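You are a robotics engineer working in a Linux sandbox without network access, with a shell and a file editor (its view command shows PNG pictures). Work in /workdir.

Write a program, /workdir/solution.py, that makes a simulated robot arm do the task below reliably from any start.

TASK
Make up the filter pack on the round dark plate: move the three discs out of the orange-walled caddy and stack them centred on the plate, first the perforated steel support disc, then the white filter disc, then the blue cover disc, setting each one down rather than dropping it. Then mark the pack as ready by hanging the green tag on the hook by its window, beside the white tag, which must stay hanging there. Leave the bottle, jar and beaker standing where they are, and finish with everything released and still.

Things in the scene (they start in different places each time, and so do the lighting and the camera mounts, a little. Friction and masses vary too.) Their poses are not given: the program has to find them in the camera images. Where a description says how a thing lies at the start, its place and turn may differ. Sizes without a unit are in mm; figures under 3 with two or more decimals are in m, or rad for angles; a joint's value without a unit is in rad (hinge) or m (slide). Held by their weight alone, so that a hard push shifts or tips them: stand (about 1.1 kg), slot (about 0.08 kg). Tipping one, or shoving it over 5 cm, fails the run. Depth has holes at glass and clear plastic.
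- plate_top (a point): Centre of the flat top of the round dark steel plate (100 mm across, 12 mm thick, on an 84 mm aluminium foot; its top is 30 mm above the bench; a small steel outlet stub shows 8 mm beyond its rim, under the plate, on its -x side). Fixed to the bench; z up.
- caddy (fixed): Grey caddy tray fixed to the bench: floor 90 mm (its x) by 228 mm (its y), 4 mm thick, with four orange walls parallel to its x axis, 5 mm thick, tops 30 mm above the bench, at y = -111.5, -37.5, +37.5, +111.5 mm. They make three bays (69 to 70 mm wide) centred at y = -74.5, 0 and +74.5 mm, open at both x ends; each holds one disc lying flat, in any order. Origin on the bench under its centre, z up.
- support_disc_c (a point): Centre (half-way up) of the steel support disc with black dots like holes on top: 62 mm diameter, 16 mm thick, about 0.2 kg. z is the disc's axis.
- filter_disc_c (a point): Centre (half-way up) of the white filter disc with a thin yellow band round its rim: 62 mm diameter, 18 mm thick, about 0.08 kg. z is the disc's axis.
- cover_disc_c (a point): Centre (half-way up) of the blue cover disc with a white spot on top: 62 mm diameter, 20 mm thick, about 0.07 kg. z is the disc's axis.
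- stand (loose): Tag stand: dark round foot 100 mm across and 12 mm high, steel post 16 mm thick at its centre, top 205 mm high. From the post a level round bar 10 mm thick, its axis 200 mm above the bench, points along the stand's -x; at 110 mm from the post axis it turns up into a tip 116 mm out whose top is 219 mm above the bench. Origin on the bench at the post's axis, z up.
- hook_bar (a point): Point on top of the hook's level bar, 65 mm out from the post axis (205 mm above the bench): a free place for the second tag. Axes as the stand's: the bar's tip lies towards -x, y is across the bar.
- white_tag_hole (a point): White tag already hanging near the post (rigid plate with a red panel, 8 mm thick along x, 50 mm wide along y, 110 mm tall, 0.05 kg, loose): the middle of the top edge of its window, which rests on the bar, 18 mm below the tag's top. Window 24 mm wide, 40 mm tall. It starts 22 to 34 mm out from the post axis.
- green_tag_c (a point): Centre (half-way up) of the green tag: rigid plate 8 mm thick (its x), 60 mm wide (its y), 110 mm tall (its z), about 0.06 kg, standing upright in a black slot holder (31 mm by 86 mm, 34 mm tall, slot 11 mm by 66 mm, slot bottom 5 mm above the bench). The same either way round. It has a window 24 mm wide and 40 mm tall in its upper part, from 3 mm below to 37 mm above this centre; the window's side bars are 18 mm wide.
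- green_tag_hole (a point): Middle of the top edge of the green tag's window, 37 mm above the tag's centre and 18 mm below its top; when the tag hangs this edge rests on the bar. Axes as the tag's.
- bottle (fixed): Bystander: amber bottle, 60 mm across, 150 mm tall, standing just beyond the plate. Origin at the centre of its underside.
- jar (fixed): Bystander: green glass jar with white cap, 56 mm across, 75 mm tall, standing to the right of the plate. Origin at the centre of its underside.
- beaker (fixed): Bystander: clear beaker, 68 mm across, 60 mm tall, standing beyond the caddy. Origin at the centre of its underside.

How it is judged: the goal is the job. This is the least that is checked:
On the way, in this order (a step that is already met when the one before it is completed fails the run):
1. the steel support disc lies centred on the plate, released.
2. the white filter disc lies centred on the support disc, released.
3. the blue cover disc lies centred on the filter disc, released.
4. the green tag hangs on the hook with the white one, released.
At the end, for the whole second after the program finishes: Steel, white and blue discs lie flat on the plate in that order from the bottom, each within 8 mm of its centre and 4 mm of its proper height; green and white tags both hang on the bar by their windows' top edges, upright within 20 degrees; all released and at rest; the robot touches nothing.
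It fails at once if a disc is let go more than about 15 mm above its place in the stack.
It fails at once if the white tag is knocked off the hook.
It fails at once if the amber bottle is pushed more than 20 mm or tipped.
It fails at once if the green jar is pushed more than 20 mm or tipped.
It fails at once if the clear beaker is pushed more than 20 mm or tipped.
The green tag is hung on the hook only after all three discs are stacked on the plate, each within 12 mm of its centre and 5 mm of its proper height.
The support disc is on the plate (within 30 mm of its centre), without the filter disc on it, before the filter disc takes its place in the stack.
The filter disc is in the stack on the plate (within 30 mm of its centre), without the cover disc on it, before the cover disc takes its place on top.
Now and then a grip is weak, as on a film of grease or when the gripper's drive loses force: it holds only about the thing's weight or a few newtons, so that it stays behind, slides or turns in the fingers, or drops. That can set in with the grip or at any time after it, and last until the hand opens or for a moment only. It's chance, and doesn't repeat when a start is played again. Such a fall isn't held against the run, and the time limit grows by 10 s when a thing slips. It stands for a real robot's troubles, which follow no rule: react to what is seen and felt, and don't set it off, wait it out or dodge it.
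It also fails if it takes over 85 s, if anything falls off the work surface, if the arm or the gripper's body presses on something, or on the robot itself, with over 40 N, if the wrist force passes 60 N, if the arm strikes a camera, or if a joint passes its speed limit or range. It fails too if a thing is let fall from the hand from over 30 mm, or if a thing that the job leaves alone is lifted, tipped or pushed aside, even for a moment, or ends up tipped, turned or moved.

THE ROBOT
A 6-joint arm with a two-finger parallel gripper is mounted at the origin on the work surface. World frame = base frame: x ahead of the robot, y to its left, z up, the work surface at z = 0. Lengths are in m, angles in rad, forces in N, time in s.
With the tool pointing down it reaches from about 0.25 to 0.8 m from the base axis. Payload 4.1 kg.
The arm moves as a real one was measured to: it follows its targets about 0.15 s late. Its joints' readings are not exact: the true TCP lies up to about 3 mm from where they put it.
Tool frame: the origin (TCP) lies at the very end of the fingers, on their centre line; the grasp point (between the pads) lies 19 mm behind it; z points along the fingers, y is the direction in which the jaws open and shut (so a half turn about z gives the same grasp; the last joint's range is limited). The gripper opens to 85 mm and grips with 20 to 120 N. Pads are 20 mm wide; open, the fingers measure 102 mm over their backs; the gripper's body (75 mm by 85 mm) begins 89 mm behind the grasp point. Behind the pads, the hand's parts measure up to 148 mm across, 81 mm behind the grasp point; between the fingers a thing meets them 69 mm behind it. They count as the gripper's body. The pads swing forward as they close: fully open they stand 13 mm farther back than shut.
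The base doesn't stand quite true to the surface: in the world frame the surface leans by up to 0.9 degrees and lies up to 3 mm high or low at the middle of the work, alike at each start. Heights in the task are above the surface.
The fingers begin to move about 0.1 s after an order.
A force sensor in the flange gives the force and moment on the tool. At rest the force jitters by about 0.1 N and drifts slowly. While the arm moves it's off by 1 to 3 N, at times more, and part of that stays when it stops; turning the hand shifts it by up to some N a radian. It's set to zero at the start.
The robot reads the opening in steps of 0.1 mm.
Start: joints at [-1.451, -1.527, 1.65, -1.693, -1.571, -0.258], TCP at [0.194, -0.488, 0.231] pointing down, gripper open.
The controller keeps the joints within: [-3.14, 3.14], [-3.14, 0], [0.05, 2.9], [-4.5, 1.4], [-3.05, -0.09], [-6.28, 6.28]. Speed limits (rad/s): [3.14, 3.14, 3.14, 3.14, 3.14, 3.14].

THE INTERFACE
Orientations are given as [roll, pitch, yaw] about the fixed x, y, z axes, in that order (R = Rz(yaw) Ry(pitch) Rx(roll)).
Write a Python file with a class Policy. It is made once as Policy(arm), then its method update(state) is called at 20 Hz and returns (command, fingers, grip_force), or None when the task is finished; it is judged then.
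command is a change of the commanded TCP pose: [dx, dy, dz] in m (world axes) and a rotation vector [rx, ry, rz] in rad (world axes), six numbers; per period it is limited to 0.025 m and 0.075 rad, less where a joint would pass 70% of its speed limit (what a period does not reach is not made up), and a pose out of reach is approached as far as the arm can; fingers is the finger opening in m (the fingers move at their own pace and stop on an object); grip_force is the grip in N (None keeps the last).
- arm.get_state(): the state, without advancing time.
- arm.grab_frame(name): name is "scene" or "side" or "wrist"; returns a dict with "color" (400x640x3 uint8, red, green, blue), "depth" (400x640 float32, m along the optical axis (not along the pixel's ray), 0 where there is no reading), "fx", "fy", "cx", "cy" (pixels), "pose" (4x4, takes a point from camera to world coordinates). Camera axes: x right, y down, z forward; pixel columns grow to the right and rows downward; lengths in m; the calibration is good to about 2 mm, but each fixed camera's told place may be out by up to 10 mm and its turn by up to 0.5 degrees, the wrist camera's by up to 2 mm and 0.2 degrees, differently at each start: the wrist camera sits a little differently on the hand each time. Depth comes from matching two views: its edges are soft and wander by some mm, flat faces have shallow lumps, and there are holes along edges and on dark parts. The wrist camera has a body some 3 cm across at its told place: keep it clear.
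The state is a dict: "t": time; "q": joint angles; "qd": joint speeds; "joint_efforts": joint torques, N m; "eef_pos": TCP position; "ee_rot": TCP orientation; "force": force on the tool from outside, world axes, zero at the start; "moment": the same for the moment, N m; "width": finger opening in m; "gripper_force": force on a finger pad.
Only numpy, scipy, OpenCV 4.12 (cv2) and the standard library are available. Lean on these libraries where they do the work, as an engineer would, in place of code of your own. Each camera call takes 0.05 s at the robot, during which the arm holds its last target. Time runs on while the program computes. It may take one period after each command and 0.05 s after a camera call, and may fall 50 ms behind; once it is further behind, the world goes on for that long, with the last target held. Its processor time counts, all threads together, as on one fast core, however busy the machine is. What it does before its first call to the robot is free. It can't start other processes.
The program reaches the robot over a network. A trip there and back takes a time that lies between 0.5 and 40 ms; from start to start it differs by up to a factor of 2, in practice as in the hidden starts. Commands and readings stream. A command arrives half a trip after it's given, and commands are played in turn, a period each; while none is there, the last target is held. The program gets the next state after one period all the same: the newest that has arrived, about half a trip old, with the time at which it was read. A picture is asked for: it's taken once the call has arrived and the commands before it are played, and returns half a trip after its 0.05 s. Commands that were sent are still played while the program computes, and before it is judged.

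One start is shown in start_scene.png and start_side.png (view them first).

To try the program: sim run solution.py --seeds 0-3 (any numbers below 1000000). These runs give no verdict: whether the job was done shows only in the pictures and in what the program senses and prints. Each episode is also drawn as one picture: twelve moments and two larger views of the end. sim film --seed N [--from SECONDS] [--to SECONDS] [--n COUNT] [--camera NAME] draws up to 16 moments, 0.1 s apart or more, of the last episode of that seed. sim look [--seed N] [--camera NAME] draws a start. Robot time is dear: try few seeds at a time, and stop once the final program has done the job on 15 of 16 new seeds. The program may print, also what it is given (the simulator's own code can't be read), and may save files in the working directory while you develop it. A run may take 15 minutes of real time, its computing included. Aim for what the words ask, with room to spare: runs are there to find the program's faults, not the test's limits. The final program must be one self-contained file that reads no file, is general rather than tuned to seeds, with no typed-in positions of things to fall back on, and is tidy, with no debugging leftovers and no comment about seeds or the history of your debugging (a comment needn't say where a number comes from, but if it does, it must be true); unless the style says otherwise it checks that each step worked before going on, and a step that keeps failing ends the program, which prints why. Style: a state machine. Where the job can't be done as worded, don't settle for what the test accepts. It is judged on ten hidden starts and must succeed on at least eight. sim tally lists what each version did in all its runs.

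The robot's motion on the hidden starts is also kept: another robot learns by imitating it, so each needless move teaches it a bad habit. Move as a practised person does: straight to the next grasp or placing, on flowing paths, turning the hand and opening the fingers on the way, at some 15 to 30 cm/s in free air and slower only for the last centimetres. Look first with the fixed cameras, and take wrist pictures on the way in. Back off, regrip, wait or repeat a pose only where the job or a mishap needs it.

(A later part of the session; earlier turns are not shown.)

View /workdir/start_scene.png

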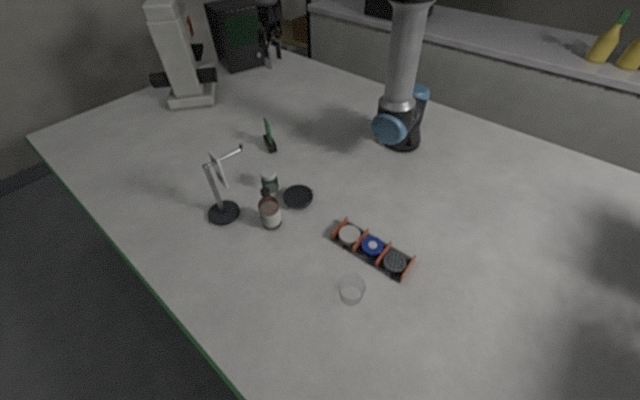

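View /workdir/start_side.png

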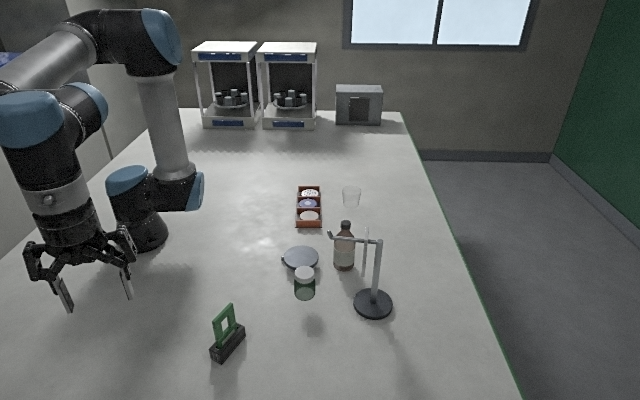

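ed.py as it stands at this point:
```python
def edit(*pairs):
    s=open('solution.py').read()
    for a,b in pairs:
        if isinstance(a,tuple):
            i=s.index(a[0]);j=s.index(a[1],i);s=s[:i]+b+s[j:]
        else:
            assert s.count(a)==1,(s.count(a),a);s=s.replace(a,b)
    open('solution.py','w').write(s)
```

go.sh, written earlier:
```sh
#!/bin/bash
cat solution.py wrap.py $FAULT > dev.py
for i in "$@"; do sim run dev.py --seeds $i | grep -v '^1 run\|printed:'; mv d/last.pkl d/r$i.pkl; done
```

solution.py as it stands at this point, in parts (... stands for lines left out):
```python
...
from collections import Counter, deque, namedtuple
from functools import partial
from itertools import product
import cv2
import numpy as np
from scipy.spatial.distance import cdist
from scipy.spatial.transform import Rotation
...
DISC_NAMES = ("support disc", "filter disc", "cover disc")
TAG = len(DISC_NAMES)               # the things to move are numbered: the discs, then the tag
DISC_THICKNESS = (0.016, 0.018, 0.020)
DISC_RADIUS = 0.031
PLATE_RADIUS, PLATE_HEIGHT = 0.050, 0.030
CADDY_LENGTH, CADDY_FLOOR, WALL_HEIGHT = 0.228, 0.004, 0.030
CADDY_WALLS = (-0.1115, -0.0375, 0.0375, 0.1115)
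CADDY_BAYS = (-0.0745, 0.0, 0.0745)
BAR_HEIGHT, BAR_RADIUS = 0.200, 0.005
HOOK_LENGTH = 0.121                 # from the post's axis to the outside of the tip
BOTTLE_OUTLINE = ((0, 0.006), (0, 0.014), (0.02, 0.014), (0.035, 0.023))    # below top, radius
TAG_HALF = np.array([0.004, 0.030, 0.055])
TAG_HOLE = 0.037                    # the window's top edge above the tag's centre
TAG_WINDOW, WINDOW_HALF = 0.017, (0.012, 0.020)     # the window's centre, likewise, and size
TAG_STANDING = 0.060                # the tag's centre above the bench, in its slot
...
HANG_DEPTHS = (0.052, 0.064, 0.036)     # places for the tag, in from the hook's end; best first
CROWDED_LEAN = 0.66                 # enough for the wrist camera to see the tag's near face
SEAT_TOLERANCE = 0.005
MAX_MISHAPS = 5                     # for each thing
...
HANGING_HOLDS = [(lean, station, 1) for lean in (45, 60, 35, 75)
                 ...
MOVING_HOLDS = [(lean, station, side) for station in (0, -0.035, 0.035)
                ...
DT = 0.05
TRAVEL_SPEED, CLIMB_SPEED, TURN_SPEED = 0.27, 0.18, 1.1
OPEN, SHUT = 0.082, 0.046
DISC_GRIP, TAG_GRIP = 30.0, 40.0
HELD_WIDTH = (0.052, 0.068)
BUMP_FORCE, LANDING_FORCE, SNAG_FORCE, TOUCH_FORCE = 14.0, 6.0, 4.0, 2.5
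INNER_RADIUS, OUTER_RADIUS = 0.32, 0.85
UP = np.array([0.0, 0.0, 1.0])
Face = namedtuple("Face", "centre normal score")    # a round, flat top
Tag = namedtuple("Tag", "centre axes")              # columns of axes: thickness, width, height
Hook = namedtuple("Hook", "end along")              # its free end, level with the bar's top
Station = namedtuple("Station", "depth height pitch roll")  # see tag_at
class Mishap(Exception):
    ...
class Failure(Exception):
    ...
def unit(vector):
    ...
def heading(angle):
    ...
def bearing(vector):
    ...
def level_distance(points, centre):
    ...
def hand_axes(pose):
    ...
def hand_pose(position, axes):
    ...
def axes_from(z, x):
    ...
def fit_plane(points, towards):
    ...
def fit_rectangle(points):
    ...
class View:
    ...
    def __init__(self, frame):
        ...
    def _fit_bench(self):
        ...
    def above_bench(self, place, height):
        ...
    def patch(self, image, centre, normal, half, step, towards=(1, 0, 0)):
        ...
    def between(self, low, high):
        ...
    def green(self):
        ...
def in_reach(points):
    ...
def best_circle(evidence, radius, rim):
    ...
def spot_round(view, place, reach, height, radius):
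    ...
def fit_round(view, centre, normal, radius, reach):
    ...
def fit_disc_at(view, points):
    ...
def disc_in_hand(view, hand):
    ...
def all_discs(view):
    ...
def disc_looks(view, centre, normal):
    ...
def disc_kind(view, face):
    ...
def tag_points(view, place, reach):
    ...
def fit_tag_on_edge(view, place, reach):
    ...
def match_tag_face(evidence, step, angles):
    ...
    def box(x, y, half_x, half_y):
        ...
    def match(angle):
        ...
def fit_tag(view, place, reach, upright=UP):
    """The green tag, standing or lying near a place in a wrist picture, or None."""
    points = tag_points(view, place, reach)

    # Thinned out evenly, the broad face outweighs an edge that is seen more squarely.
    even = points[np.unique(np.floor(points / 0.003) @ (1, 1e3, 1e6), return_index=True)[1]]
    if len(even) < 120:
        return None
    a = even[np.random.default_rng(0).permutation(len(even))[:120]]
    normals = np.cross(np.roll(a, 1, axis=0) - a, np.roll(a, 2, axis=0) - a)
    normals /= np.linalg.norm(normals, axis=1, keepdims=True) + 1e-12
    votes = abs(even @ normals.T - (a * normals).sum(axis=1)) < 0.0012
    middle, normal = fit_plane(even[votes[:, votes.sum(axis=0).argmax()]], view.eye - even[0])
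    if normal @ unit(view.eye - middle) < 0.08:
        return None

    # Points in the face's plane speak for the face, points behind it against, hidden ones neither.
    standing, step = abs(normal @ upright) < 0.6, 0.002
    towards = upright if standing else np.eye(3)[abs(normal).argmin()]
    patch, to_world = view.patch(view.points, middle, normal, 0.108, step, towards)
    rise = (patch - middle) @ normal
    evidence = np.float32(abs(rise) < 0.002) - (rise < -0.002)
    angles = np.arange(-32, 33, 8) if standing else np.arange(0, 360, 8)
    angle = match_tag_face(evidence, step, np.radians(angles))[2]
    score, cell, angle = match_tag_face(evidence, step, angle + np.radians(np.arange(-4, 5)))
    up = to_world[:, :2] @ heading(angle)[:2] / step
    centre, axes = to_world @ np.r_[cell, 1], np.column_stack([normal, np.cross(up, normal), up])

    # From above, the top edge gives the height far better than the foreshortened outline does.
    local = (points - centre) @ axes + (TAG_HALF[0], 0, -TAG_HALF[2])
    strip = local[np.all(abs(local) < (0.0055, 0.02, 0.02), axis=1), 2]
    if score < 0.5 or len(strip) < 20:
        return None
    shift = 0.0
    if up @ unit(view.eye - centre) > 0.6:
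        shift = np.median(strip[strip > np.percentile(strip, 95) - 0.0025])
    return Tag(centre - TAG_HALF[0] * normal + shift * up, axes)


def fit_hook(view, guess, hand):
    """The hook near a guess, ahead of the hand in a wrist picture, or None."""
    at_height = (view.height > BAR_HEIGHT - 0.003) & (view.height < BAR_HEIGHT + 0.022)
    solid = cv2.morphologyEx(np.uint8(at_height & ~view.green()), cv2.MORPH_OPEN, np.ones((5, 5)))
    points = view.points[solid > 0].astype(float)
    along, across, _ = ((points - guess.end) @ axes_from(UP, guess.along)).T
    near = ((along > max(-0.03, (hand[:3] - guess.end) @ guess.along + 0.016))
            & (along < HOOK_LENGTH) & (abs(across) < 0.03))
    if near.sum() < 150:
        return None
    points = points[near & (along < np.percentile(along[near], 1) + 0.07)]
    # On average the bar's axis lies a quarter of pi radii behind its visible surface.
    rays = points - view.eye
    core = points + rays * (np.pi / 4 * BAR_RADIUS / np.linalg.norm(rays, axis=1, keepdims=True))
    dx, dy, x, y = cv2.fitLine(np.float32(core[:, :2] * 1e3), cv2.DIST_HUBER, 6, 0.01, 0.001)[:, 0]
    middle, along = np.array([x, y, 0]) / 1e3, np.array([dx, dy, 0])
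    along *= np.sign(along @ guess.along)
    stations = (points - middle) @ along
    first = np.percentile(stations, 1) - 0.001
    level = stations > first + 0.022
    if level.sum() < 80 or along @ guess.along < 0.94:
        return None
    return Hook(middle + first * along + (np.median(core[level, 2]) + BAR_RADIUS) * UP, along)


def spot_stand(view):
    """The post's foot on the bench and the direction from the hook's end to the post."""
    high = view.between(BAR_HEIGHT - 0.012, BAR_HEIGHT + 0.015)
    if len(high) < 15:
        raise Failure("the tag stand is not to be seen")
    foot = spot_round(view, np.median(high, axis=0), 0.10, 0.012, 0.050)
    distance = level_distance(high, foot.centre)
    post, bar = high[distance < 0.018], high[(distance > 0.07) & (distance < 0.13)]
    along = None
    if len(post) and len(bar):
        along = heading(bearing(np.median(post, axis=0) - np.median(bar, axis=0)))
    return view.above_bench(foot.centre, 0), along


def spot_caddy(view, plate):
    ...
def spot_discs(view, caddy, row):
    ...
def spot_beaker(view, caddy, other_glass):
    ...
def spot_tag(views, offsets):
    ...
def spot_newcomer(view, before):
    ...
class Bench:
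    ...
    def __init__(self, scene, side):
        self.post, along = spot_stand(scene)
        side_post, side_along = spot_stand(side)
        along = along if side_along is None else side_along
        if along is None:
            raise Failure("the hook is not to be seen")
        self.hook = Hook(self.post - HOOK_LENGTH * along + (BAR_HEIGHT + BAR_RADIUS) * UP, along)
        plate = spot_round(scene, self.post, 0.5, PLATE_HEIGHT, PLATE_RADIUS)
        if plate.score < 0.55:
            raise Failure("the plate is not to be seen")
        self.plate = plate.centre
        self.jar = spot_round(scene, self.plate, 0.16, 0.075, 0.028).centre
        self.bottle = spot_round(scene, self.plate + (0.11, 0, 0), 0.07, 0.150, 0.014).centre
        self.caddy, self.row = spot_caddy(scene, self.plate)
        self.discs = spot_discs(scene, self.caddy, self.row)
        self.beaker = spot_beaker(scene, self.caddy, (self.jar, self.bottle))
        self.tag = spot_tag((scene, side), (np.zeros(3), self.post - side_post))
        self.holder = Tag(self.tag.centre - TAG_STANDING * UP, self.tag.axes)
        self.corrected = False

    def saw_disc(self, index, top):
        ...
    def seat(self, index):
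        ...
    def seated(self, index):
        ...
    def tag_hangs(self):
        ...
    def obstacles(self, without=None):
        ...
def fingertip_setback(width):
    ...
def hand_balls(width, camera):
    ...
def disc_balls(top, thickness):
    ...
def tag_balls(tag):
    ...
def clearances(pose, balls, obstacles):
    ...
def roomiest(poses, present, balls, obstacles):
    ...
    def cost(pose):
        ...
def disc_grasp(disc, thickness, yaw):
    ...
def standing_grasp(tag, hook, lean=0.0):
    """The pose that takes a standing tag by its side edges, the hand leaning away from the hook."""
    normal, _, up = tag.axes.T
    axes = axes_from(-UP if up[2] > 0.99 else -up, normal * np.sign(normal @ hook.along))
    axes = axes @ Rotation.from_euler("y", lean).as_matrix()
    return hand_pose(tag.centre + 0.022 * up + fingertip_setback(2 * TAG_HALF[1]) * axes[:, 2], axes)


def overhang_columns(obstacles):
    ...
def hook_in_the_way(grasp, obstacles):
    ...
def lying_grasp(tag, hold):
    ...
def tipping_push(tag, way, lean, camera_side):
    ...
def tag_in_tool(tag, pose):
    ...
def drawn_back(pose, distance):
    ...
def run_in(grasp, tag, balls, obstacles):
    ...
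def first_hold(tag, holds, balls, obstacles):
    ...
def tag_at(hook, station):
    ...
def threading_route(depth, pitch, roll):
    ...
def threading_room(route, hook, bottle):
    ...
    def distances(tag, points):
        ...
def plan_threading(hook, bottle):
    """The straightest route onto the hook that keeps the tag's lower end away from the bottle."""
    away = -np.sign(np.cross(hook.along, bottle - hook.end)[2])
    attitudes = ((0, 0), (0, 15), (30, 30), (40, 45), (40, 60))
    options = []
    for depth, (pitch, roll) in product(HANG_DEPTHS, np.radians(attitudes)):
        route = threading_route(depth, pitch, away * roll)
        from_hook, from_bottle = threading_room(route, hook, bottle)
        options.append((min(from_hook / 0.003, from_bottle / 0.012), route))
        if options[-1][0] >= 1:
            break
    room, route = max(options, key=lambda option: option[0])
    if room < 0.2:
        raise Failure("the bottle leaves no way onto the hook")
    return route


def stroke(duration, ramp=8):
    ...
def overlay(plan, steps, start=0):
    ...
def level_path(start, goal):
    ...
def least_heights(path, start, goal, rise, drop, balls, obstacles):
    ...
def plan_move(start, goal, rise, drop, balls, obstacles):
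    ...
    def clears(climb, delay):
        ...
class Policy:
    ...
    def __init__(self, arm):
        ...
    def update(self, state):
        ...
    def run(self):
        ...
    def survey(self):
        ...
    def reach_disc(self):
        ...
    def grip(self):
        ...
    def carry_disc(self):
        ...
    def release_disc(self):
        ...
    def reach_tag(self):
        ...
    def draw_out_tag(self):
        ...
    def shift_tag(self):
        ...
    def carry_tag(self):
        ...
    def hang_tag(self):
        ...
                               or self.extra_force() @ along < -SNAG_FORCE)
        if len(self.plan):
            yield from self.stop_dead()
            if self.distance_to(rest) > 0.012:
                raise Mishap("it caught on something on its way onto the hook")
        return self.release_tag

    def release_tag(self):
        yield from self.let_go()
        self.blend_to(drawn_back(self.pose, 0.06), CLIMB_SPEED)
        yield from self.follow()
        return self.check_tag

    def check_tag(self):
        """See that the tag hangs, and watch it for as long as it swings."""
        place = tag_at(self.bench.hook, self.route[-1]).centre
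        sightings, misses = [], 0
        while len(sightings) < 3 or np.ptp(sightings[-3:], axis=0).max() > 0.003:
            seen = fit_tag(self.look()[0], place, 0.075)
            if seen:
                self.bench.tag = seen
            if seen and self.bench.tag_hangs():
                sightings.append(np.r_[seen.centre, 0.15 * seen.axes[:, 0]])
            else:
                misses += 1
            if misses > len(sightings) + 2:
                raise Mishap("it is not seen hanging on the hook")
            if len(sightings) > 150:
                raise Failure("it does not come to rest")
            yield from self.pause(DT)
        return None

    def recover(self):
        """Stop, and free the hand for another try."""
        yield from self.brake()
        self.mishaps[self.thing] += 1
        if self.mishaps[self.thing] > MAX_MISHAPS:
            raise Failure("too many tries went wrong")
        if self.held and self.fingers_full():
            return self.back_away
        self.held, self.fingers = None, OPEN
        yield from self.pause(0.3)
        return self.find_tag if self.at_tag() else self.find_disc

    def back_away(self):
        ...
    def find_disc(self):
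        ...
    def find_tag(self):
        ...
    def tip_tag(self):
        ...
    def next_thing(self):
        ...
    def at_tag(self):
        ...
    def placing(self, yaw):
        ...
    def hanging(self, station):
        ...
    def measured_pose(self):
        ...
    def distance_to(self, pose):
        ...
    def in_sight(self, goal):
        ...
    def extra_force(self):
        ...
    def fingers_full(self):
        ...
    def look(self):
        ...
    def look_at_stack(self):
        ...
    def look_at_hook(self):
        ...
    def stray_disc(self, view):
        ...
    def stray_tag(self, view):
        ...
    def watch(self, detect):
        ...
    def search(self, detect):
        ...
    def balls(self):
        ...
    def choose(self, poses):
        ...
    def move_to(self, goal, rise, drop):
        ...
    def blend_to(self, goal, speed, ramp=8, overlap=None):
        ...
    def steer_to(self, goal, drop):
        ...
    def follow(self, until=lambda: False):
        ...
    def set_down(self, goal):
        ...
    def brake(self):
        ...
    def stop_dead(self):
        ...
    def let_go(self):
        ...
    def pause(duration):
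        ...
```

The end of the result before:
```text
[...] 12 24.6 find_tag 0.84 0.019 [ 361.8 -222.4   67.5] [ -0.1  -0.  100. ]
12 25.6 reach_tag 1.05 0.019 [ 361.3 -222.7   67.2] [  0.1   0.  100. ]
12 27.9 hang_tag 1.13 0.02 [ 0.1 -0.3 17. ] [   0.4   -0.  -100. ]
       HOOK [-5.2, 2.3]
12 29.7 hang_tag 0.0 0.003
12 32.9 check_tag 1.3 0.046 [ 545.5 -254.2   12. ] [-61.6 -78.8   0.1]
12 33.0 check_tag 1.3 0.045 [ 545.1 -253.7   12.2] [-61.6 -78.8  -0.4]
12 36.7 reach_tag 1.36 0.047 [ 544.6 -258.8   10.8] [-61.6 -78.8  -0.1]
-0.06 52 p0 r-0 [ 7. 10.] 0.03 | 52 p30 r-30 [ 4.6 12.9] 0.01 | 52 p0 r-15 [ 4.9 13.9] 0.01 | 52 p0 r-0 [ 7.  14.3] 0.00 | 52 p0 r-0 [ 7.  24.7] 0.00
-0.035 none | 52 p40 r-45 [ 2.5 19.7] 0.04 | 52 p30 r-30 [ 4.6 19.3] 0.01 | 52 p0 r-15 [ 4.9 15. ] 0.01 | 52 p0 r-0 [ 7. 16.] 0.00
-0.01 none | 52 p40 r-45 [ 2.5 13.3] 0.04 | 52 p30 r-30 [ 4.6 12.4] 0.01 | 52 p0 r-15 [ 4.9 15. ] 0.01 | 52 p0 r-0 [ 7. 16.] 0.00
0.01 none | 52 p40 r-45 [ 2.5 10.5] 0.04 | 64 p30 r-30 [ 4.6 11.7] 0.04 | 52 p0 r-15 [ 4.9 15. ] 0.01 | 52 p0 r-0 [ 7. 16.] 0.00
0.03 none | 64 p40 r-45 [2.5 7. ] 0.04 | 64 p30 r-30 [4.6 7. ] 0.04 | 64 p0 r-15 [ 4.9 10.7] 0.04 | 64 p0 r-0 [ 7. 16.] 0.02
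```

```bash
cd /workdir; python3 - <<'E'
from ed import edit
edit(
("away = -np.sign(np.cross(hook.along, bottle - hook.end)[2])","away = -1 if np.cross(hook.along, bottle - hook.end)[2] > 0 else 1"),
(("    up = to_world[:, :2] @ heading","def fit_hook"),'''    if score < 0.62:
        return None
    up = to_world[:, :2] @ heading(angle)[:2] / step
    centre = to_world @ np.r_[cell, 1] - TAG_HALF[0] * normal
    axes = np.column_stack([normal, np.cross(up, normal), up])

    # From above, the top edge gives the height far better than the foreshortened outline does.
    if up @ unit(view.eye - centre) > 0.6:
        local = (points - centre) @ axes - (0, 0, TAG_HALF[2])
        strip = local[np.all(abs(local) < (0.0055, 0.02, 0.02), axis=1), 2]
        if len(strip) < 20:
            return None
        centre += np.median(strip[strip > np.percentile(strip, 95) - 0.0025]) * up
    return Tag(centre, axes)


'''),
(("        self.post, along = spot_stand","        self.hook = Hook("),'''        (self.post, scene_along), (side_post, side_along) = spot_stand(scene), spot_stand(side)
        if not np.any(scene_along + side_along):
            raise Failure("the hook is not to be seen")
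        along = unit(scene_along + side_along)
'''),
("    along = None\n","    along = np.zeros(3)\n"),
("and the direction from the hook's end to the post.","and the direction from the hook's end to it (zero if hidden)."),
('''    def release_tag(self):
''','''    def release_tag(self):
        """Ease the fingers open, so that the tag settles between the pads without swinging."""
        for self.fingers in 2 * TAG_HALF[1] + np.linspace(-0.0005, 0.003, 14):
            yield from self.pause(DT)
'''),
)
E
cat > f.py <<'E'
_ct=_P.check_tag
def ct(s):
    o=[];g=None
    for i in range(24):
        V,_=s.look()
        g=g or fit_tag(V,s.pose[:3],.15)
        r,gr,b=cv2.split(np.float32(V.colour));G=np.clip((gr-np.maximum(r,b)-3)/6,0,1)
        P,_=V.patch(G,g.centre+.004*g.axes[:,0],g.axes[:,0],.05,.0005,g.axes[:,2]);P=np.nan_to_num(P)[:,30:90]
        P=np.minimum(np.maximum.accumulate(P,0),np.maximum.accumulate(P[::-1],0)[::-1])
        o.append((P.sum(1)@np.arange(len(P))/P.sum()-100)*.5)
        yield from s.pause(DT)
    print('SWING',np.array(o),'up',V.up*100)
    return (yield from _ct(s))
_P.check_tag=ct
E
FAULT=f.py ./go.sh 9 12| grep -v 'steer .*disc'; cat >> f.py <<'E'
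def rt(self):
    yield from self.let_go()
    self.blend_to(drawn_back(self.pose, 0.06), CLIMB_SPEED)
    yield from self.follow()
    return self.check_tag
_P.release_tag=rt
E
FAULT=f.py ./go.sh 9 | grep -v 'steer .*disc'
```

```text
seed 9: ran (36.36 s)
  peaks (forces smoothed over 0.04 s; joint_speed as a share of its limit): {'wrist_N': 11.89, 'joint_speed': 0.44}
    5.5 s, support disc: it slipped out of the fingers
     seat 0 [ 0.6 -0.  -0.3] 0.95 Fz 10.1 yaw -66
     seat 1 [ 0.6  0.6 -0.4] 0.95 Fz 11.3 yaw -66
     seat 2 [ 0.6 -0.  -0.6] 0.93 Fz 9.0 yaw -66
     steer reach_tag 12 [0.8 0.7 4.8] [0.  0.  0.4]
     hook True [ 1.6 -1.3  3.7] 1.9 held [ 0.1  0.2 16.8] [   0.1    0.  -100. ] [100.    0.9   0.1]
    SWING [0.8 0.8 0.8 1.  0.9 0.9 0.9 0.9 0.9 0.9 0.9 0.9 0.9 0.9 0.9 0.9 0.9 0.9 0.9 0.9 0.9 0.9 0.9 0.9] up [ -0.3   1.  100. ]
     hole [51.9 -0.2 -0.3]
    The pack is stacked and the green tag hangs on the hook.
    survey@0.0 reach_disc@0.3 grip@4.7 carry_disc@5.0 recover@5.5 find_disc@5.9 reach_disc@6.1 grip@7.3 carry_disc@7.6 release_disc@11.1 reach_disc@11.3 grip@13.9 carry_disc@14.3 release_disc@17.5 reach_disc@17.7 grip@20.2 carry_disc@20.5 release_disc@23.5 reach_tag@23.7 grip@26.1 carry_tag@26.5 hang_tag@27.7 release_tag@29.4 check_tag@31.0
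seed 9 drawn, picture: /workdir/pics/film_30_9.png
seed 12: ran (35.97 s)
  peaks (forces smoothed over 0.04 s; joint_speed as a share of its limit): {'wrist_N': 12.71, 'joint_speed': 0.57}
     seat 0 [ 0.  -0.  -0.2] 0.93 Fz 10.9 yaw -102
     seat 1 [ 0.  -0.  -0.3] 0.93 Fz 11.1 yaw -87
     seat 2 [ 0.9 -0.  -0.5] 0.94 Fz 12.4 yaw -102
     steer reach_tag 12 [-7.9 -3.1 -2.6] [ 0.  -0.  -5.7]
     hook True [-2.7  6.6 -2.9] -1.8 held [-13.5  -1.2  12.9] [ 62.    0.  -78.5] [-78.5   0.9 -62. ]
    SWING [-0.   0.1  0.3  0.3  0.2  0.2  0.2  0.2  0.2  0.2  0.2  0.2  0.2  0.2  0.2  0.1  0.2  0.2  0.2  0.2  0.2  0.2  0.2  0.2] up [ -0.1   0.9 100. ]
     hole [51.3 -1.  -1. ]
    The pack is stacked and the green tag hangs on the hook.
    survey@0.0 reach_disc@0.3 grip@4.1 carry_disc@4.4 release_disc@7.1 reach_disc@7.3 grip@9.7 carry_disc@10.0 release_disc@13.0 reach_disc@13.2 grip@15.9 carry_disc@16.3 release_disc@19.6 reach_tag@19.8 grip@23.2 carry_tag@23.5 hang_tag@25.0 release_tag@29.2 check_tag@30.8
seed 12 drawn, picture: /workdir/pics/film_31_12.png
seed 9: ran (33.04 s, 0.06 s of it while the program computed)
  peaks (forces smoothed over 0.04 s; joint_speed as a share of its limit): {'wrist_N': 12.38, 'joint_speed': 0.44}
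     seat 0 [ 0.   0.6 -0.3] 0.95 Fz 9.3 yaw -66
     seat 1 [ 0.  -0.  -0.4] 0.95 Fz 10.6 yaw -66
     seat 2 [ 0.9 -0.  -0.6] 0.93 Fz 10.1 yaw -66
     steer reach_tag 12 [0.4 1.3 4.8] [-0.  0.  0.]
     hook True [ 1.6 -1.5  3.6] 2.2 held [ 0.3  0.7 17. ] [  -0.1   -0.  -100. ] [100.    0.4  -0.1]
    SWING [ 0.4 -0.4 -0.9 -0.   0.  -0.4 -0.4 -0.2 -0.2 -0.2 -0.3 -0.3 -0.3 -0.3 -0.2 -0.3 -0.3 -0.2 -0.3 -0.3 -0.3 -0.3 -0.3 -0.3] up [ -0.3   1.  100. ]
     hole [51.9  0.7 -0.1]
    The pack is stacked and the green tag hangs on the hook.
    survey@0.0 reach_disc@0.3 grip@4.7 carry_disc@5.0 release_disc@8.5 reach_disc@8.7 grip@11.4 carry_disc@11.7 release_disc@14.9 reach_disc@15.1 grip@17.6 carry_disc@17.9 release_disc@20.9 reach_tag@21.1 grip@23.4 carry_tag@23.8 hang_tag@25.0 release_tag@26.7 check_tag@27.6
seed 9 drawn, picture: /workdir/pics/film_32_9.png
```

```bash
cd /workdir; grep -c "def tag_sway" solution.py; python3 - <<'E'
from ed import edit
edit(
("def fit_hook(",'''def tag_sway(view, tag):
    """How far to the side of a given pose the tag's lower part is, from its colour outline."""
    step = 0.0005
    colour, _ = view.patch(view.colour, tag.centre + TAG_HALF[0] * tag.axes[:, 0], tag.axes[:, 0],
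                           0.05, step, tag.axes[:, 2])
    offsets = (np.arange(len(colour)) - len(colour) // 2) * step
    red, green, blue = cv2.split(np.float32(colour[:, abs(offsets + 0.02) < 0.015]))
    weights = np.clip((green - np.maximum(red, blue) - 3) / 6, 0, 1)
    filled = np.minimum(np.maximum.accumulate(weights), np.maximum.accumulate(weights[::-1])[::-1])
    return filled.sum(axis=1) @ offsets / (filled.sum() + 1)


def fit_hook('''),
(("        sightings, misses = [], 0","    def recover"),'''        sways = deque(maxlen=4)
        for _ in range(120):
            view, _ = self.look()
            facing = hung.axes * np.sign(hung.axes[:, 0] @ (view.eye - hung.centre)) ** np.r_[1, 1, 0]
            sways.append(tag_sway(view, Tag(hung.centre, facing)))
            if len(sways) == sways.maxlen and np.ptp(sways) < 0.0006:
                break
            yield from self.pause(DT)
        else:
            raise Failure("it does not come to rest")
        for _ in range(3):
            self.bench.tag = fit_tag(view, hung.centre, 0.075) or self.bench.tag
            if self.bench.tag_hangs():
                return None
            view, _ = self.look()
        raise Mishap("it is not seen hanging on the hook")

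'''),
('''            facing = hung.axes * np.sign(hung.axes[:, 0] @ (view.eye - hung.centre)) ** np.r_[1, 1, 0]
            sways.append(tag_sway(view, Tag(hung.centre, facing)))
''',"            sways.append(tag_sway(view, hung))\n"),
('''    colour, _ = view.patch(view.colour, tag.centre + TAG_HALF[0] * tag.axes[:, 0], tag.axes[:, 0],
                           0.05, step, tag.axes[:, 2])
''','''    normal, _, up = tag.axes.T
    face = tag.centre + TAG_HALF[0] * normal * np.sign(normal @ (view.eye - tag.centre))
    colour, _ = view.patch(view.colour, face, normal, 0.05, step, up)
'''),
("place = tag_at(self.bench.hook, self.route[-1]).centre","hung = tag_at(self.bench.hook, self.route[-1])"),
("See that the tag hangs, and watch it for as long as it swings.","Watch the tag for as long as it swings, and see that it hangs."),
("        for self.fingers in 2 * TAG_HALF[1] + np.linspace(-0.0005, 0.003, 14):\n","        for play in np.linspace(-0.0005, 0.003, 14):\n            self.fingers = 2 * TAG_HALF[1] + play\n"),
)
E
sim film --seed 12 --from 24.2 --to 30.8 --n 12 --camera wrist; awk 'length>101{print NR": "length}' solution.py; sed -n '1,70p' solution.py; sed -n '/^class Policy/,$p' solution.py
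```

View /workdir/pics/part_3_12.png

```text
0
picture: /workdir/pics/part_3_12.png
717: 102
"""Stack the filter pack on the plate, then hang the green tag on the hook.

The fixed cameras give a rough map, and a wrist picture on the way in corrects each grasp and
each placing. Policy is a state machine: a state is a generator that yields one command per
period and returns the next state. Lengths are in m, angles in rad, forces in N.

A hand pose is (x, y, z, roll, pitch, yaw), with roll = pitch = 0 for pointing straight down.
"""
from collections import Counter, deque, namedtuple
from functools import partial
from itertools import product

import cv2
import numpy as np
from scipy.spatial.distance import cdist
from scipy.spatial.transform import Rotation

cv2.setNumThreads(1)

# The things
DISC_NAMES = ("support disc", "filter disc", "cover disc")
TAG = len(DISC_NAMES)               # the things to move are numbered: the discs, then the tag
DISC_THICKNESS = (0.016, 0.018, 0.020)
DISC_RADIUS = 0.031
PLATE_RADIUS, PLATE_HEIGHT = 0.050, 0.030
CADDY_LENGTH, CADDY_FLOOR, WALL_HEIGHT = 0.228, 0.004, 0.030
CADDY_WALLS = (-0.1115, -0.0375, 0.0375, 0.1115)
CADDY_BAYS = (-0.0745, 0.0, 0.0745)
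BAR_HEIGHT, BAR_RADIUS = 0.200, 0.005
HOOK_LENGTH = 0.121                 # from the post's axis to the outside of the tip
BOTTLE_OUTLINE = ((0, 0.006), (0, 0.014), (0.02, 0.014), (0.035, 0.023))    # below top, radius
TAG_HALF = np.array([0.004, 0.030, 0.055])
TAG_HOLE = 0.037                    # the window's top edge above the tag's centre
TAG_WINDOW, WINDOW_HALF = 0.017, (0.012, 0.020)     # the window's centre, likewise, and size
TAG_STANDING = 0.060                # the tag's centre above the bench, in its slot

# The job
HANG_DEPTHS = (0.052, 0.064, 0.036)     # places for the tag, in from the hook's end; best first
CROWDED_LEAN = 0.66                 # enough for the wrist camera to see the tag's near face
SEAT_TOLERANCE = 0.005
MAX_MISHAPS = 5                     # for each thing

# Holds on a fallen tag (see lying_grasp): those it can be hung with, and those that only move it
HANGING_HOLDS = [(lean, station, 1) for lean in (45, 60, 35, 75)
                 for station in (0.005, 0.03, -0.01, -0.022)]
MOVING_HOLDS = [(lean, station, side) for station in (0, -0.035, 0.035)
                for lean in (0, -25, -45) for side in (1, -1)]

# The hand and its motion
DT = 0.05
TRAVEL_SPEED, CLIMB_SPEED, TURN_SPEED = 0.27, 0.18, 1.1
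OPEN, SHUT = 0.082, 0.046
DISC_GRIP, TAG_GRIP = 30.0, 40.0
HELD_WIDTH = (0.052, 0.068)
BUMP_FORCE, LANDING_FORCE, SNAG_FORCE, TOUCH_FORCE = 14.0, 6.0, 4.0, 2.5
INNER_RADIUS, OUTER_RADIUS = 0.32, 0.85
UP = np.array([0.0, 0.0, 1.0])

Face = namedtuple("Face", "centre normal score")    # a round, flat top
Tag = namedtuple("Tag", "centre axes")              # columns of axes: thickness, width, height
Hook = namedtuple("Hook", "end along")              # its free end, level with the bar's top
Station = namedtuple("Station", "depth height pitch roll")  # see tag_at


class Mishap(Exception):
    """A step went wrong; the thing has to be found and picked up again."""


class Failure(Exception):
    """The job cannot go on."""
class Policy:
    """survey -> (reach_disc -> grip -> carry_disc -> release_disc) for each disc
    -> reach_tag -> grip -> draw_out_tag -> carry_tag -> hang_tag -> release_tag -> check_tag.

    After a mishap: recover -> back_away if the thing is still held, or else find_disc or find_tag
    and the reach again. A tag that fell awkwardly goes through tip_tag or shift_tag first.
    """

    def __init__(self, arm):
        self.arm = arm
        self.sensed = None          # the robot's newest state
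        self.forces = deque(maxlen=round(1 / DT))
        self.pose = None            # the commanded hand pose
        self.plan = np.zeros((0, 6))    # steps of that pose still to be sent
        self.fingers, self.grip_force = OPEN, DISC_GRIP
        self.mount = None           # the wrist camera's pose in the tool frame
        self.first_views = {}
        self.bench = None
        self.thing = 0              # the number of the thing in hand or next
        self.held = None            # the Face or Tag in the hand, in the tool frame
        self.run_in = 0.0           # how far the hand went in along its fingers to take the tag
        self.route = None           # the tag's stations on its way onto the hook
        self.mishaps = Counter()
        self.machine = self.run()

    def update(self, state):
        self.sensed = state
        self.forces.append(state["force"])
        step = next(self.machine, None)
        if step is None:
            return None
        before, self.pose = self.pose, self.pose + step
        turn = Rotation.from_matrix(hand_axes(self.pose) @ hand_axes(before).T).as_rotvec()
        return np.r_[step[:3], turn], self.fingers, self.grip_force

    def run(self):
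        state = self.survey
        while state:
            name = (*DISC_NAMES, "green tag")[self.thing]
            try:
                state = yield from state()
            except Mishap as mishap:
                print(f"{self.sensed['t']:.1f} s, {name}: {mishap}")
                state = self.recover
            except Failure as failure:
                print(f"Giving up in {state.__name__}, at the {name}: {failure}")
                return
        print("The pack is stacked and the green tag hangs on the hook.")

    # States

    def survey(self):
        self.pose = self.measured_pose()
        tool = np.eye(4)
        tool[:3] = np.c_[hand_axes(self.pose), self.pose[:3]]
        self.mount = np.linalg.inv(tool) @ self.arm.grab_frame("wrist")["pose"]
        self.first_views = {name: View(self.arm.grab_frame(name)) for name in ("scene", "side")}
        self.bench = Bench(**self.first_views)
        yield from self.pause(DT)
        return self.reach_disc

    def reach_disc(self):
        disc, thickness = self.bench.discs[self.thing], DISC_THICKNESS[self.thing]
        yaws = bearing(self.bench.row) + np.radians(np.arange(0, 360, 15))
        goal = self.choose([disc_grasp(disc, thickness, yaw) for yaw in yaws])
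        self.move_to(goal, rise=0.0, drop=0.035 if self.bench.corrected else 0.055)
        yield from self.follow(until=lambda: self.in_sight(goal))

        view, _ = self.look()
        guess = disc.centre
        if not self.bench.corrected:
            guess = view.above_bench(guess, CADDY_FLOOR + thickness)
        seen = fit_round(view, guess, disc.normal, DISC_RADIUS, 0.025)
        if seen.score < 0.4:
            raise Mishap("it is not where it was expected")
        self.bench.saw_disc(self.thing, seen)
        yield from self.steer_to(disc_grasp(seen, thickness, goal[5]), drop=0.025)
        yield from self.follow()
        return self.grip

    def grip(self):
        self.fingers, self.grip_force = SHUT, TAG_GRIP if self.at_tag() else DISC_GRIP
        for _ in range(16):
            width = self.sensed["width"]
            yield from self.pause(DT)
            if (self.sensed["gripper_force"] > self.grip_force / 2 and self.fingers_full()
                    and abs(self.sensed["width"] - width) < 0.004):
                break
        else:
            raise Mishap("the fingers got no firm hold")
        if self.at_tag():
            self.held = tag_in_tool(self.bench.tag, self.pose)
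            return self.draw_out_tag
        top = self.bench.discs[self.thing].centre
        self.held = Face((top - self.pose[:3]) @ hand_axes(self.pose), -UP, 0.0)
        return self.carry_disc

    def carry_disc(self):
        yaws = self.pose[5] + np.radians(np.arange(-180, 180, 15))
        goal = self.choose([self.placing(yaw) for yaw in yaws])
        self.move_to(goal, rise=0.012, drop=0.02)
        yield from self.follow(until=lambda: len(self.plan) <= 13 and self.distance_to(goal) < 0.075)

        self.look_at_stack()
        goal = self.placing(goal[5])
        yield from self.steer_to(goal, drop=0.02)
        yield from self.set_down(goal)
        if self.distance_to(goal) > 0.003:
            # It touched early: that is all right if it has slid in the fingers since the picture.
            self.look_at_stack()
            if self.distance_to(self.placing(goal[5])) > 0.003:
                raise Mishap("it did not come down on its seat")
        return self.release_disc

    def release_disc(self):
        yield from self.let_go()
        view, _ = self.look()
        seen = fit_round(view, self.bench.seat(self.thing), view.up, DISC_RADIUS, 0.02)
        self.bench.discs[self.thing] = seen
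        if seen.score < 0.5 or not self.bench.seated(self.thing):
            raise Mishap("it does not lie centred on the stack")
        return self.next_thing()

    def reach_tag(self):
        tag, hook, obstacles = self.bench.tag, self.bench.hook, self.bench.obstacles(TAG)
        standing = tag.axes[2, 2] > 0.9
        if standing:
            crowded = (hook_in_the_way(standing_grasp(tag, hook), obstacles)
                       or plan_threading(hook, self.bench.bottle)[0].pitch)
            lean = CROWDED_LEAN if crowded else 0.0
            grasp, self.run_in = partial(standing_grasp, hook=hook, lean=lean), 0.0
        else:
            choice = first_hold(tag, HANGING_HOLDS + MOVING_HOLDS, self.balls(), obstacles)
            if not choice:
                raise Failure("it lies where the hand has no room to take it")
            hold, self.run_in = choice
            grasp = partial(lying_grasp, hold=hold)
        self.move_to(drawn_back(grasp(tag), self.run_in), rise=0.0, drop=0.06 - self.run_in)
        if self.run_in:
            self.blend_to(grasp(tag), 0.12, overlap=4)
        yield from self.follow(until=lambda: len(self.plan) <= 12)

        seen = fit_tag(self.look()[0], tag.centre, 0.09)
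        if seen and seen.axes[:, 2] @ tag.axes[:, 2] > 0.9:
            self.bench.tag = seen
            yield from self.steer_to(grasp(seen), drop=0.04)
        elif seen or standing:
            raise Mishap("it is not where it was expected")
        yield from self.follow()
        return self.grip

    def draw_out_tag(self):
        """Bring the tag out from under the stand if it lay there; see if it can be hung as held."""
        if self.run_in:
            self.blend_to(drawn_back(self.pose, self.run_in), 0.12)
            yield from self.follow()
        return self.carry_tag if self.held.axes[2, 2] < -0.5 else self.shift_tag

    def shift_tag(self):
        """Lay the tag down in the open, turned so that it can be taken for hanging."""
        balls, obstacles = hand_balls(OPEN, self.mount[:3, 3]), self.bench.obstacles(TAG)
        view, _ = self.look()
        normal, _, up = (hand_axes(self.pose) @ self.held.axes).T
        for turn, distance, way in product((0, 45, -45, 90, -90, 180), (0.08, 0.16), range(8)):
            centre = view.above_bench(self.pose[:3] + distance * heading(way * np.pi / 4), 0.005)
            tag = Tag(centre, axes_from(heading(bearing(up) + np.radians(turn)), normal[2] * UP))
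            axes = tag.axes @ self.held.axes.T
            goal = hand_pose(centre - axes @ self.held.centre, axes)
            if (in_reach(centre) and clearances(goal, self.balls(), obstacles).min() > 0.02
                    and run_in(goal, tag, balls, obstacles) == 0
                    and first_hold(tag, HANGING_HOLDS[:1], balls, obstacles)):
                break
        else:
            raise Failure("there is no free place to lay it for a better hold")
        self.move_to(goal, rise=0.012, drop=0.02)
        yield from self.follow(until=lambda: len(self.plan) <= 10)
        yield from self.set_down(goal)
        yield from self.let_go()
        self.bench.tag = tag
        return self.reach_tag

    def carry_tag(self):
        """Bring the tag in front of the hook, far enough out not to have to climb over it."""
        balls, obstacles = self.balls(), self.bench.obstacles(self.thing)
        self.route = plan_threading(self.bench.hook, self.bench.bottle)
        entry = self.route[0]
        for standoff in (0.0, 0.015, 0.03, 0.045, 0.0):
            goal = self.hanging(entry._replace(depth=entry.depth - standoff))
            least = least_heights(level_path(self.pose, goal)[::2], self.pose, goal, 0, 0,
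                                  balls, obstacles)
            if least.max() <= goal[2]:
                break
        self.move_to(goal, rise=0.04, drop=-0.02)
        yield from self.follow(until=lambda: len(self.plan) <= 2)
        return self.hang_tag

    def hang_tag(self):
        for _ in range(4):
            if self.look_at_hook():
                if threading_room(self.route, self.bench.hook, self.bench.bottle)[1] > 0.006:
                    break
                before, self.route = self.route, plan_threading(self.bench.hook, self.bench.bottle)
                if self.route[0] == before[0]:
                    break
            self.blend_to(self.hanging(self.route[0]), 0.1)
            yield from self.follow()
        else:
            raise Failure("the hook and the tag cannot both be made out")

        # Line up, pass the window over the tip, and sink onto the bar as the pass ends.
        entry, *passing, rest = map(self.hanging, self.route)
        along, straight = self.bench.hook.along, len(passing) == 1
        ahead = (self.pose + self.plan.sum(axis=0) - entry)[:3] @ along
        entry[:3] += straight * min(ahead, 0.006) * along
        self.blend_to(entry, 0.1, ramp=5)
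        for pose in passing:
            self.blend_to(pose, 0.13 if straight else 0.06, overlap=5)
        self.blend_to(rest, 0.06, overlap=8 if straight else 4)
        self.plan = np.vstack([self.plan, np.zeros((2, 6))])
        yield from self.follow(until=lambda: self.extra_force()[2] > LANDING_FORCE
                               or self.extra_force() @ along < -SNAG_FORCE)
        if len(self.plan):
            yield from self.stop_dead()
            if self.distance_to(rest) > 0.012:
                raise Mishap("it caught on something on its way onto the hook")
        return self.release_tag

    def release_tag(self):
        """Ease the fingers open, so that the tag settles between the pads without swinging."""
        for play in np.linspace(-0.0005, 0.003, 14):
            self.fingers = 2 * TAG_HALF[1] + play
            yield from self.pause(DT)
        yield from self.let_go()
        self.blend_to(drawn_back(self.pose, 0.06), CLIMB_SPEED)
        yield from self.follow()
        return self.check_tag

    def check_tag(self):
        """Watch the tag for as long as it swings, and see that it hangs."""
        hung = tag_at(self.bench.hook, self.route[-1])
        sways = deque(maxlen=4)
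        for _ in range(120):
            view, _ = self.look()
            sways.append(tag_sway(view, hung))
            if len(sways) == sways.maxlen and np.ptp(sways) < 0.0006:
                break
            yield from self.pause(DT)
        else:
            raise Failure("it does not come to rest")
        for _ in range(3):
            self.bench.tag = fit_tag(view, hung.centre, 0.075) or self.bench.tag
            if self.bench.tag_hangs():
                return None
            view, _ = self.look()
        raise Mishap("it is not seen hanging on the hook")

    def recover(self):
        """Stop, and free the hand for another try."""
        yield from self.brake()
        self.mishaps[self.thing] += 1
        if self.mishaps[self.thing] > MAX_MISHAPS:
            raise Failure("too many tries went wrong")
        if self.held and self.fingers_full():
            return self.back_away
        self.held, self.fingers = None, OPEN
        yield from self.pause(0.3)
        return self.find_tag if self.at_tag() else self.find_disc

    def back_away(self):
        """Draw the held thing back from what it bumped into."""
        if self.route and self.distance_to(self.bench.hook.end) < 0.08:
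            poses = [self.hanging(station) for station in self.route]
            nearest = np.argmin([np.linalg.norm(pose - self.pose) for pose in poses])
            for pose in reversed(poses[:max(nearest, 1)]):
                self.blend_to(pose, 0.08, overlap=3)
            yield from self.follow()
            return self.hang_tag
        self.blend_to(self.pose + np.r_[0.02 * UP, 0, 0, 0], 0.1)
        yield from self.follow()
        return self.carry_tag if self.at_tag() else self.carry_disc

    def find_disc(self):
        self.bench.saw_disc(self.thing, (yield from self.search(self.stray_disc)))
        if self.bench.seated(self.thing):
            return self.next_thing()
        if self.thing and not self.bench.seated(self.thing - 1):
            fallen, below = self.bench.discs[self.thing], self.bench.discs[self.thing - 1]
            if level_distance(fallen.centre, below.centre) > 2 * DISC_RADIUS:
                self.thing -= 1
        return self.reach_disc

    def find_tag(self):
        self.bench.tag = tag = yield from self.search(self.stray_tag)
        if self.bench.tag_hangs():
            return self.check_tag
        return self.tip_tag if abs(tag.axes[2, 1]) > 0.9 else self.reach_tag

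    def tip_tag(self):
        """Nudge a tag that landed on its long edge over onto its face, where it can be taken."""
        balls, obstacles = self.balls(), self.bench.obstacles(TAG)
        options = []
        for way, lean, camera_side in product((1, -1), (0, 25, -25, 45), (1, -1)):
            start, push, fallen = tipping_push(self.bench.tag, way, lean, camera_side)
            distance = run_in(start, None, balls, obstacles)
            if distance is not None and run_in(start + push, None, balls, obstacles) is not None:
                awkward = sum(not first_hold(fallen, holds, balls, obstacles)
                              for holds in (HANGING_HOLDS, HANGING_HOLDS + MOVING_HOLDS))
                cost = 10 * awkward + 20 * distance + np.linalg.norm(start[3:] - self.pose[3:])
                options.append((cost, start, push, distance))
        if not options:
            raise Failure("it stands on edge where the hand has no room")
        _, start, push, distance = min(options, key=lambda option: option[0])
        self.fingers = SHUT
        self.move_to(drawn_back(start, distance), rise=0.0, drop=0.03 - distance)
        for goal in (start, start + push, start, drawn_back(start, max(distance, 0.06))):
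            self.blend_to(goal, 0.1, overlap=3)
        yield from self.follow()
        return self.recover

    def next_thing(self):
        self.thing += 1
        return self.reach_tag if self.at_tag() else self.reach_disc

    def at_tag(self):
        return self.thing == TAG

    # Poses for the held thing

    def placing(self, yaw):
        """The pose that puts the held disc on its seat, level even if it has turned."""
        pitch = np.arctan2(self.held.normal[0], -self.held.normal[2])
        axes = hand_axes(np.r_[0, 0, 0, 0, -pitch if abs(pitch) > 0.04 else 0, yaw])
        return hand_pose(self.bench.seat(self.thing) - axes @ self.held.centre, axes)

    def hanging(self, station):
        """The pose that brings the held tag to a station on its way onto the hook."""
        up = self.held.axes[:, 2]
        window = self.held.centre + TAG_WINDOW * up
        if abs(up[1]) < 0.05:
            up = unit(up * (1, 0, 1))
        tag = tag_at(self.bench.hook, station)
        axes = tag.axes @ axes_from(up, np.cross(up, (0, 1, 0))).T
        return hand_pose(tag.centre + TAG_WINDOW * tag.axes[:, 2] - axes @ window, axes)

    # Sensing

    def measured_pose(self):
        axes = Rotation.from_euler("xyz", self.sensed["ee_rot"]).as_matrix()
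        return hand_pose(self.sensed["eef_pos"], axes)

    def distance_to(self, pose):
        return np.linalg.norm(self.sensed["eef_pos"] - pose[:3])

    def in_sight(self, goal):
        """Whether the wrist camera can already see a grasp's place between the fingers."""
        x, y, _ = (goal[:3] - self.sensed["eef_pos"]) @ hand_axes(self.pose)
        return abs(x) < 0.05 and abs(y) < 0.02

    def extra_force(self):
        """The force beyond that of the last second, which is the sensor's drift and the load."""
        return self.sensed["force"] - np.median(self.forces, axis=0)

    def fingers_full(self):
        return HELD_WIDTH[0] < self.sensed["width"] < HELD_WIDTH[1]

    def look(self):
        """A wrist picture and the hand's pose at the moment it was taken."""
        view = View(self.arm.grab_frame("wrist"))
        tool = view.pose @ np.linalg.inv(self.mount)
        return view, hand_pose(tool[:3, 3], tool[:3, :3])

    def look_at_stack(self):
        """Measure the plate and the held disc in one picture, so that camera errors cancel."""
        view, hand = self.look()
        plate = fit_round(view, view.above_bench(self.bench.plate, PLATE_HEIGHT), view.up,
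                          PLATE_RADIUS, 0.015)
        if plate.score > 0.3:
            self.bench.plate = plate.centre
        disc = disc_in_hand(view, hand)
        if disc:
            to_tool = hand_axes(hand).T
            self.held = Face(to_tool @ (disc.centre - hand[:3]), to_tool @ disc.normal, disc.score)

    def look_at_hook(self):
        """Measure the hook and the held tag in one picture; whether both were made out."""
        view, hand = self.look()
        hook = fit_hook(view, self.bench.hook, hand)
        tag = fit_tag(view, hand[:3], 0.12, hand_axes(hand) @ self.held.axes[:, 2])
        if hook:
            self.bench.hook = hook
        cap = spot_round(view, self.bench.bottle, 0.03, 0.150, 0.014)
        if cap.score > 0.5:
            self.bench.bottle = cap.centre
        held = tag and tag_in_tool(tag, hand)
        if held and abs(held.centre[1] + TAG_HOLE * held.axes[1, 2]) < 0.008:
            self.held = held
            return bool(hook)
        return False

    def stray_disc(self, view):
        """The lost disc's top, or None. The other discs in the picture are noted on the way."""
        strays = []
        for face in all_discs(view):
            kind = disc_kind(view, face)
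            distances = cdist([face.centre], [disc.centre for disc in self.bench.discs])[0]
            distances[self.thing] = np.inf
            if distances[kind] < 0.04 and abs(face.centre - self.bench.discs[kind].centre)[2] < (
                    0.006 if self.bench.corrected else 0.025):
                self.bench.saw_disc(kind, face)
            elif distances.min() > 0.013 and level_distance(face.centre, self.bench.jar) > 0.03:
                strays.append(face._replace(score=face.score + (kind == self.thing)))
        return max(strays, key=lambda face: face.score, default=None)

    def stray_tag(self, view):
        return fit_tag_on_edge(view, self.pose[:3], 0.4) or fit_tag(view, self.pose[:3], 0.4)

    def watch(self, detect):
        """What `detect` finds in the wrist pictures once it has come to rest, or None."""
        found = detect(self.look()[0])
        for _ in range(12):
            yield from self.pause(DT)
            before, found = found, detect(self.look()[0])
            if not found or before and np.linalg.norm(found.centre - before.centre) < 0.003:
                break
        return found

    def search(self, detect):
        """Look for a lost thing: from here, from higher up, then where a fixed camera sees it."""
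        lost_at = self.pose[:3]
        found = yield from self.watch(detect)
        for camera in (None, "scene", "side"):
            if found:
                break
            place = lost_at if camera is None else spot_newcomer(
                View(self.arm.grab_frame(camera)), self.first_views[camera])
            if place is None:
                continue
            goal = np.r_[place[:2], 0.26 if self.at_tag() else 0.18, 0, 0, self.pose[5]]
            if clearances(goal, self.balls(), self.bench.obstacles()).min() < 0.02:
                goal[2] = 0.27
            self.move_to(goal, rise=0.0, drop=0.0)
            yield from self.follow()
            found = yield from self.watch(detect)
        if not found:
            raise Failure("it is nowhere to be seen lying so that it can be picked up")
        return found

    # Moving

    def balls(self):
        """The hand and what it holds."""
        if not self.held:
            return hand_balls(OPEN, self.mount[:3, 3])
        load = (tag_balls(self.held) if self.at_tag()
                else disc_balls(self.held, DISC_THICKNESS[self.thing]))
        return np.vstack([hand_balls(2 * DISC_RADIUS, self.mount[:3, 3]), load])

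    def choose(self, poses):
        return roomiest(poses, self.pose, hand_balls(OPEN, self.mount[:3, 3]),
                        self.bench.obstacles(self.thing))

    def move_to(self, goal, rise, drop):
        obstacles = self.bench.obstacles(self.thing if self.held else None)
        self.plan = plan_move(self.pose, goal, rise, drop, self.balls(), obstacles)

    def blend_to(self, goal, speed, ramp=8, overlap=None):
        """Add a straight stroke that makes the plan end at a goal.

        It begins `overlap` periods before the plan's present end, or else at once.
        """
        change = goal - self.pose - self.plan.sum(axis=0)
        duration = max(np.linalg.norm(change[:3]) / speed, np.linalg.norm(change[3:]) / 0.8)
        start = 0 if overlap is None else max(0, len(self.plan) - overlap)
        self.plan = overlay(self.plan, np.outer(stroke(duration, ramp), change), start)

    def steer_to(self, goal, drop):
        """Bend the present move towards a corrected goal; plan anew if it is too late."""
        change = goal - self.pose - self.plan.sum(axis=0)
        leeway = np.clip(0.004 * (len(self.plan) - 5), 0.005, 0.025)
        if np.linalg.norm(change[:3]) < leeway and np.linalg.norm(change[3:]) < 0.3:
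            self.blend_to(goal, 0.12, ramp=5)
        else:
            yield from self.brake()
            self.move_to(goal, 0.0, drop)

    def follow(self, until=lambda: False):
        """Send the planned steps, feeling for a bump or the loss of what is held."""
        least_force = np.inf
        while len(self.plan) and not until():
            if self.held and not self.fingers_full():
                raise Mishap("it slipped out of the fingers")
            force = np.linalg.norm(self.extra_force())
            least_force = min(least_force, force)
            if force > max(BUMP_FORCE, least_force + 5):
                yield from self.stop_dead()
                raise Mishap("the hand bumped into something")
            step, self.plan = self.plan[0], self.plan[1:]
            yield step

    def set_down(self, goal):
        """Finish the descent by touch, creeping on a little if nothing is felt at the goal."""
        yield from self.follow(until=lambda: self.extra_force()[2] > LANDING_FORCE)
        if not len(self.plan):
            self.plan = np.outer([-0.0002] * 20, np.eye(6)[2])
            yield from self.follow(until=lambda: self.extra_force()[2] > (
                TOUCH_FORCE if self.distance_to(goal) < 0.002 else LANDING_FORCE))
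        yield from self.stop_dead()

    def brake(self):
        """Fade the present move out."""
        fade = np.array([0.75, 0.5, 0.25])[:len(self.plan)]
        steps, self.plan = self.plan[:len(fade)] * fade[:, None], self.plan[:0]
        yield from steps

    def stop_dead(self):
        """Drop the plan and take the target back to where the lagging arm is now."""
        self.plan = self.plan[:0]
        back = np.r_[self.sensed["eef_pos"] - self.pose[:3], 0, 0, 0]
        periods = int(np.linalg.norm(back) / 0.02) + 1
        for _ in range(periods):
            yield back / periods

    def let_go(self):
        self.held, self.fingers = None, OPEN
        for _ in range(20):
            yield from self.pause(DT)
            if self.sensed["width"] > 2 * DISC_RADIUS + 0.003:
                return
        raise Failure("the fingers do not open")

    @staticmethod
    def pause(duration):
        for _ in range(round(duration / DT)):
            yield np.zeros(6)
```

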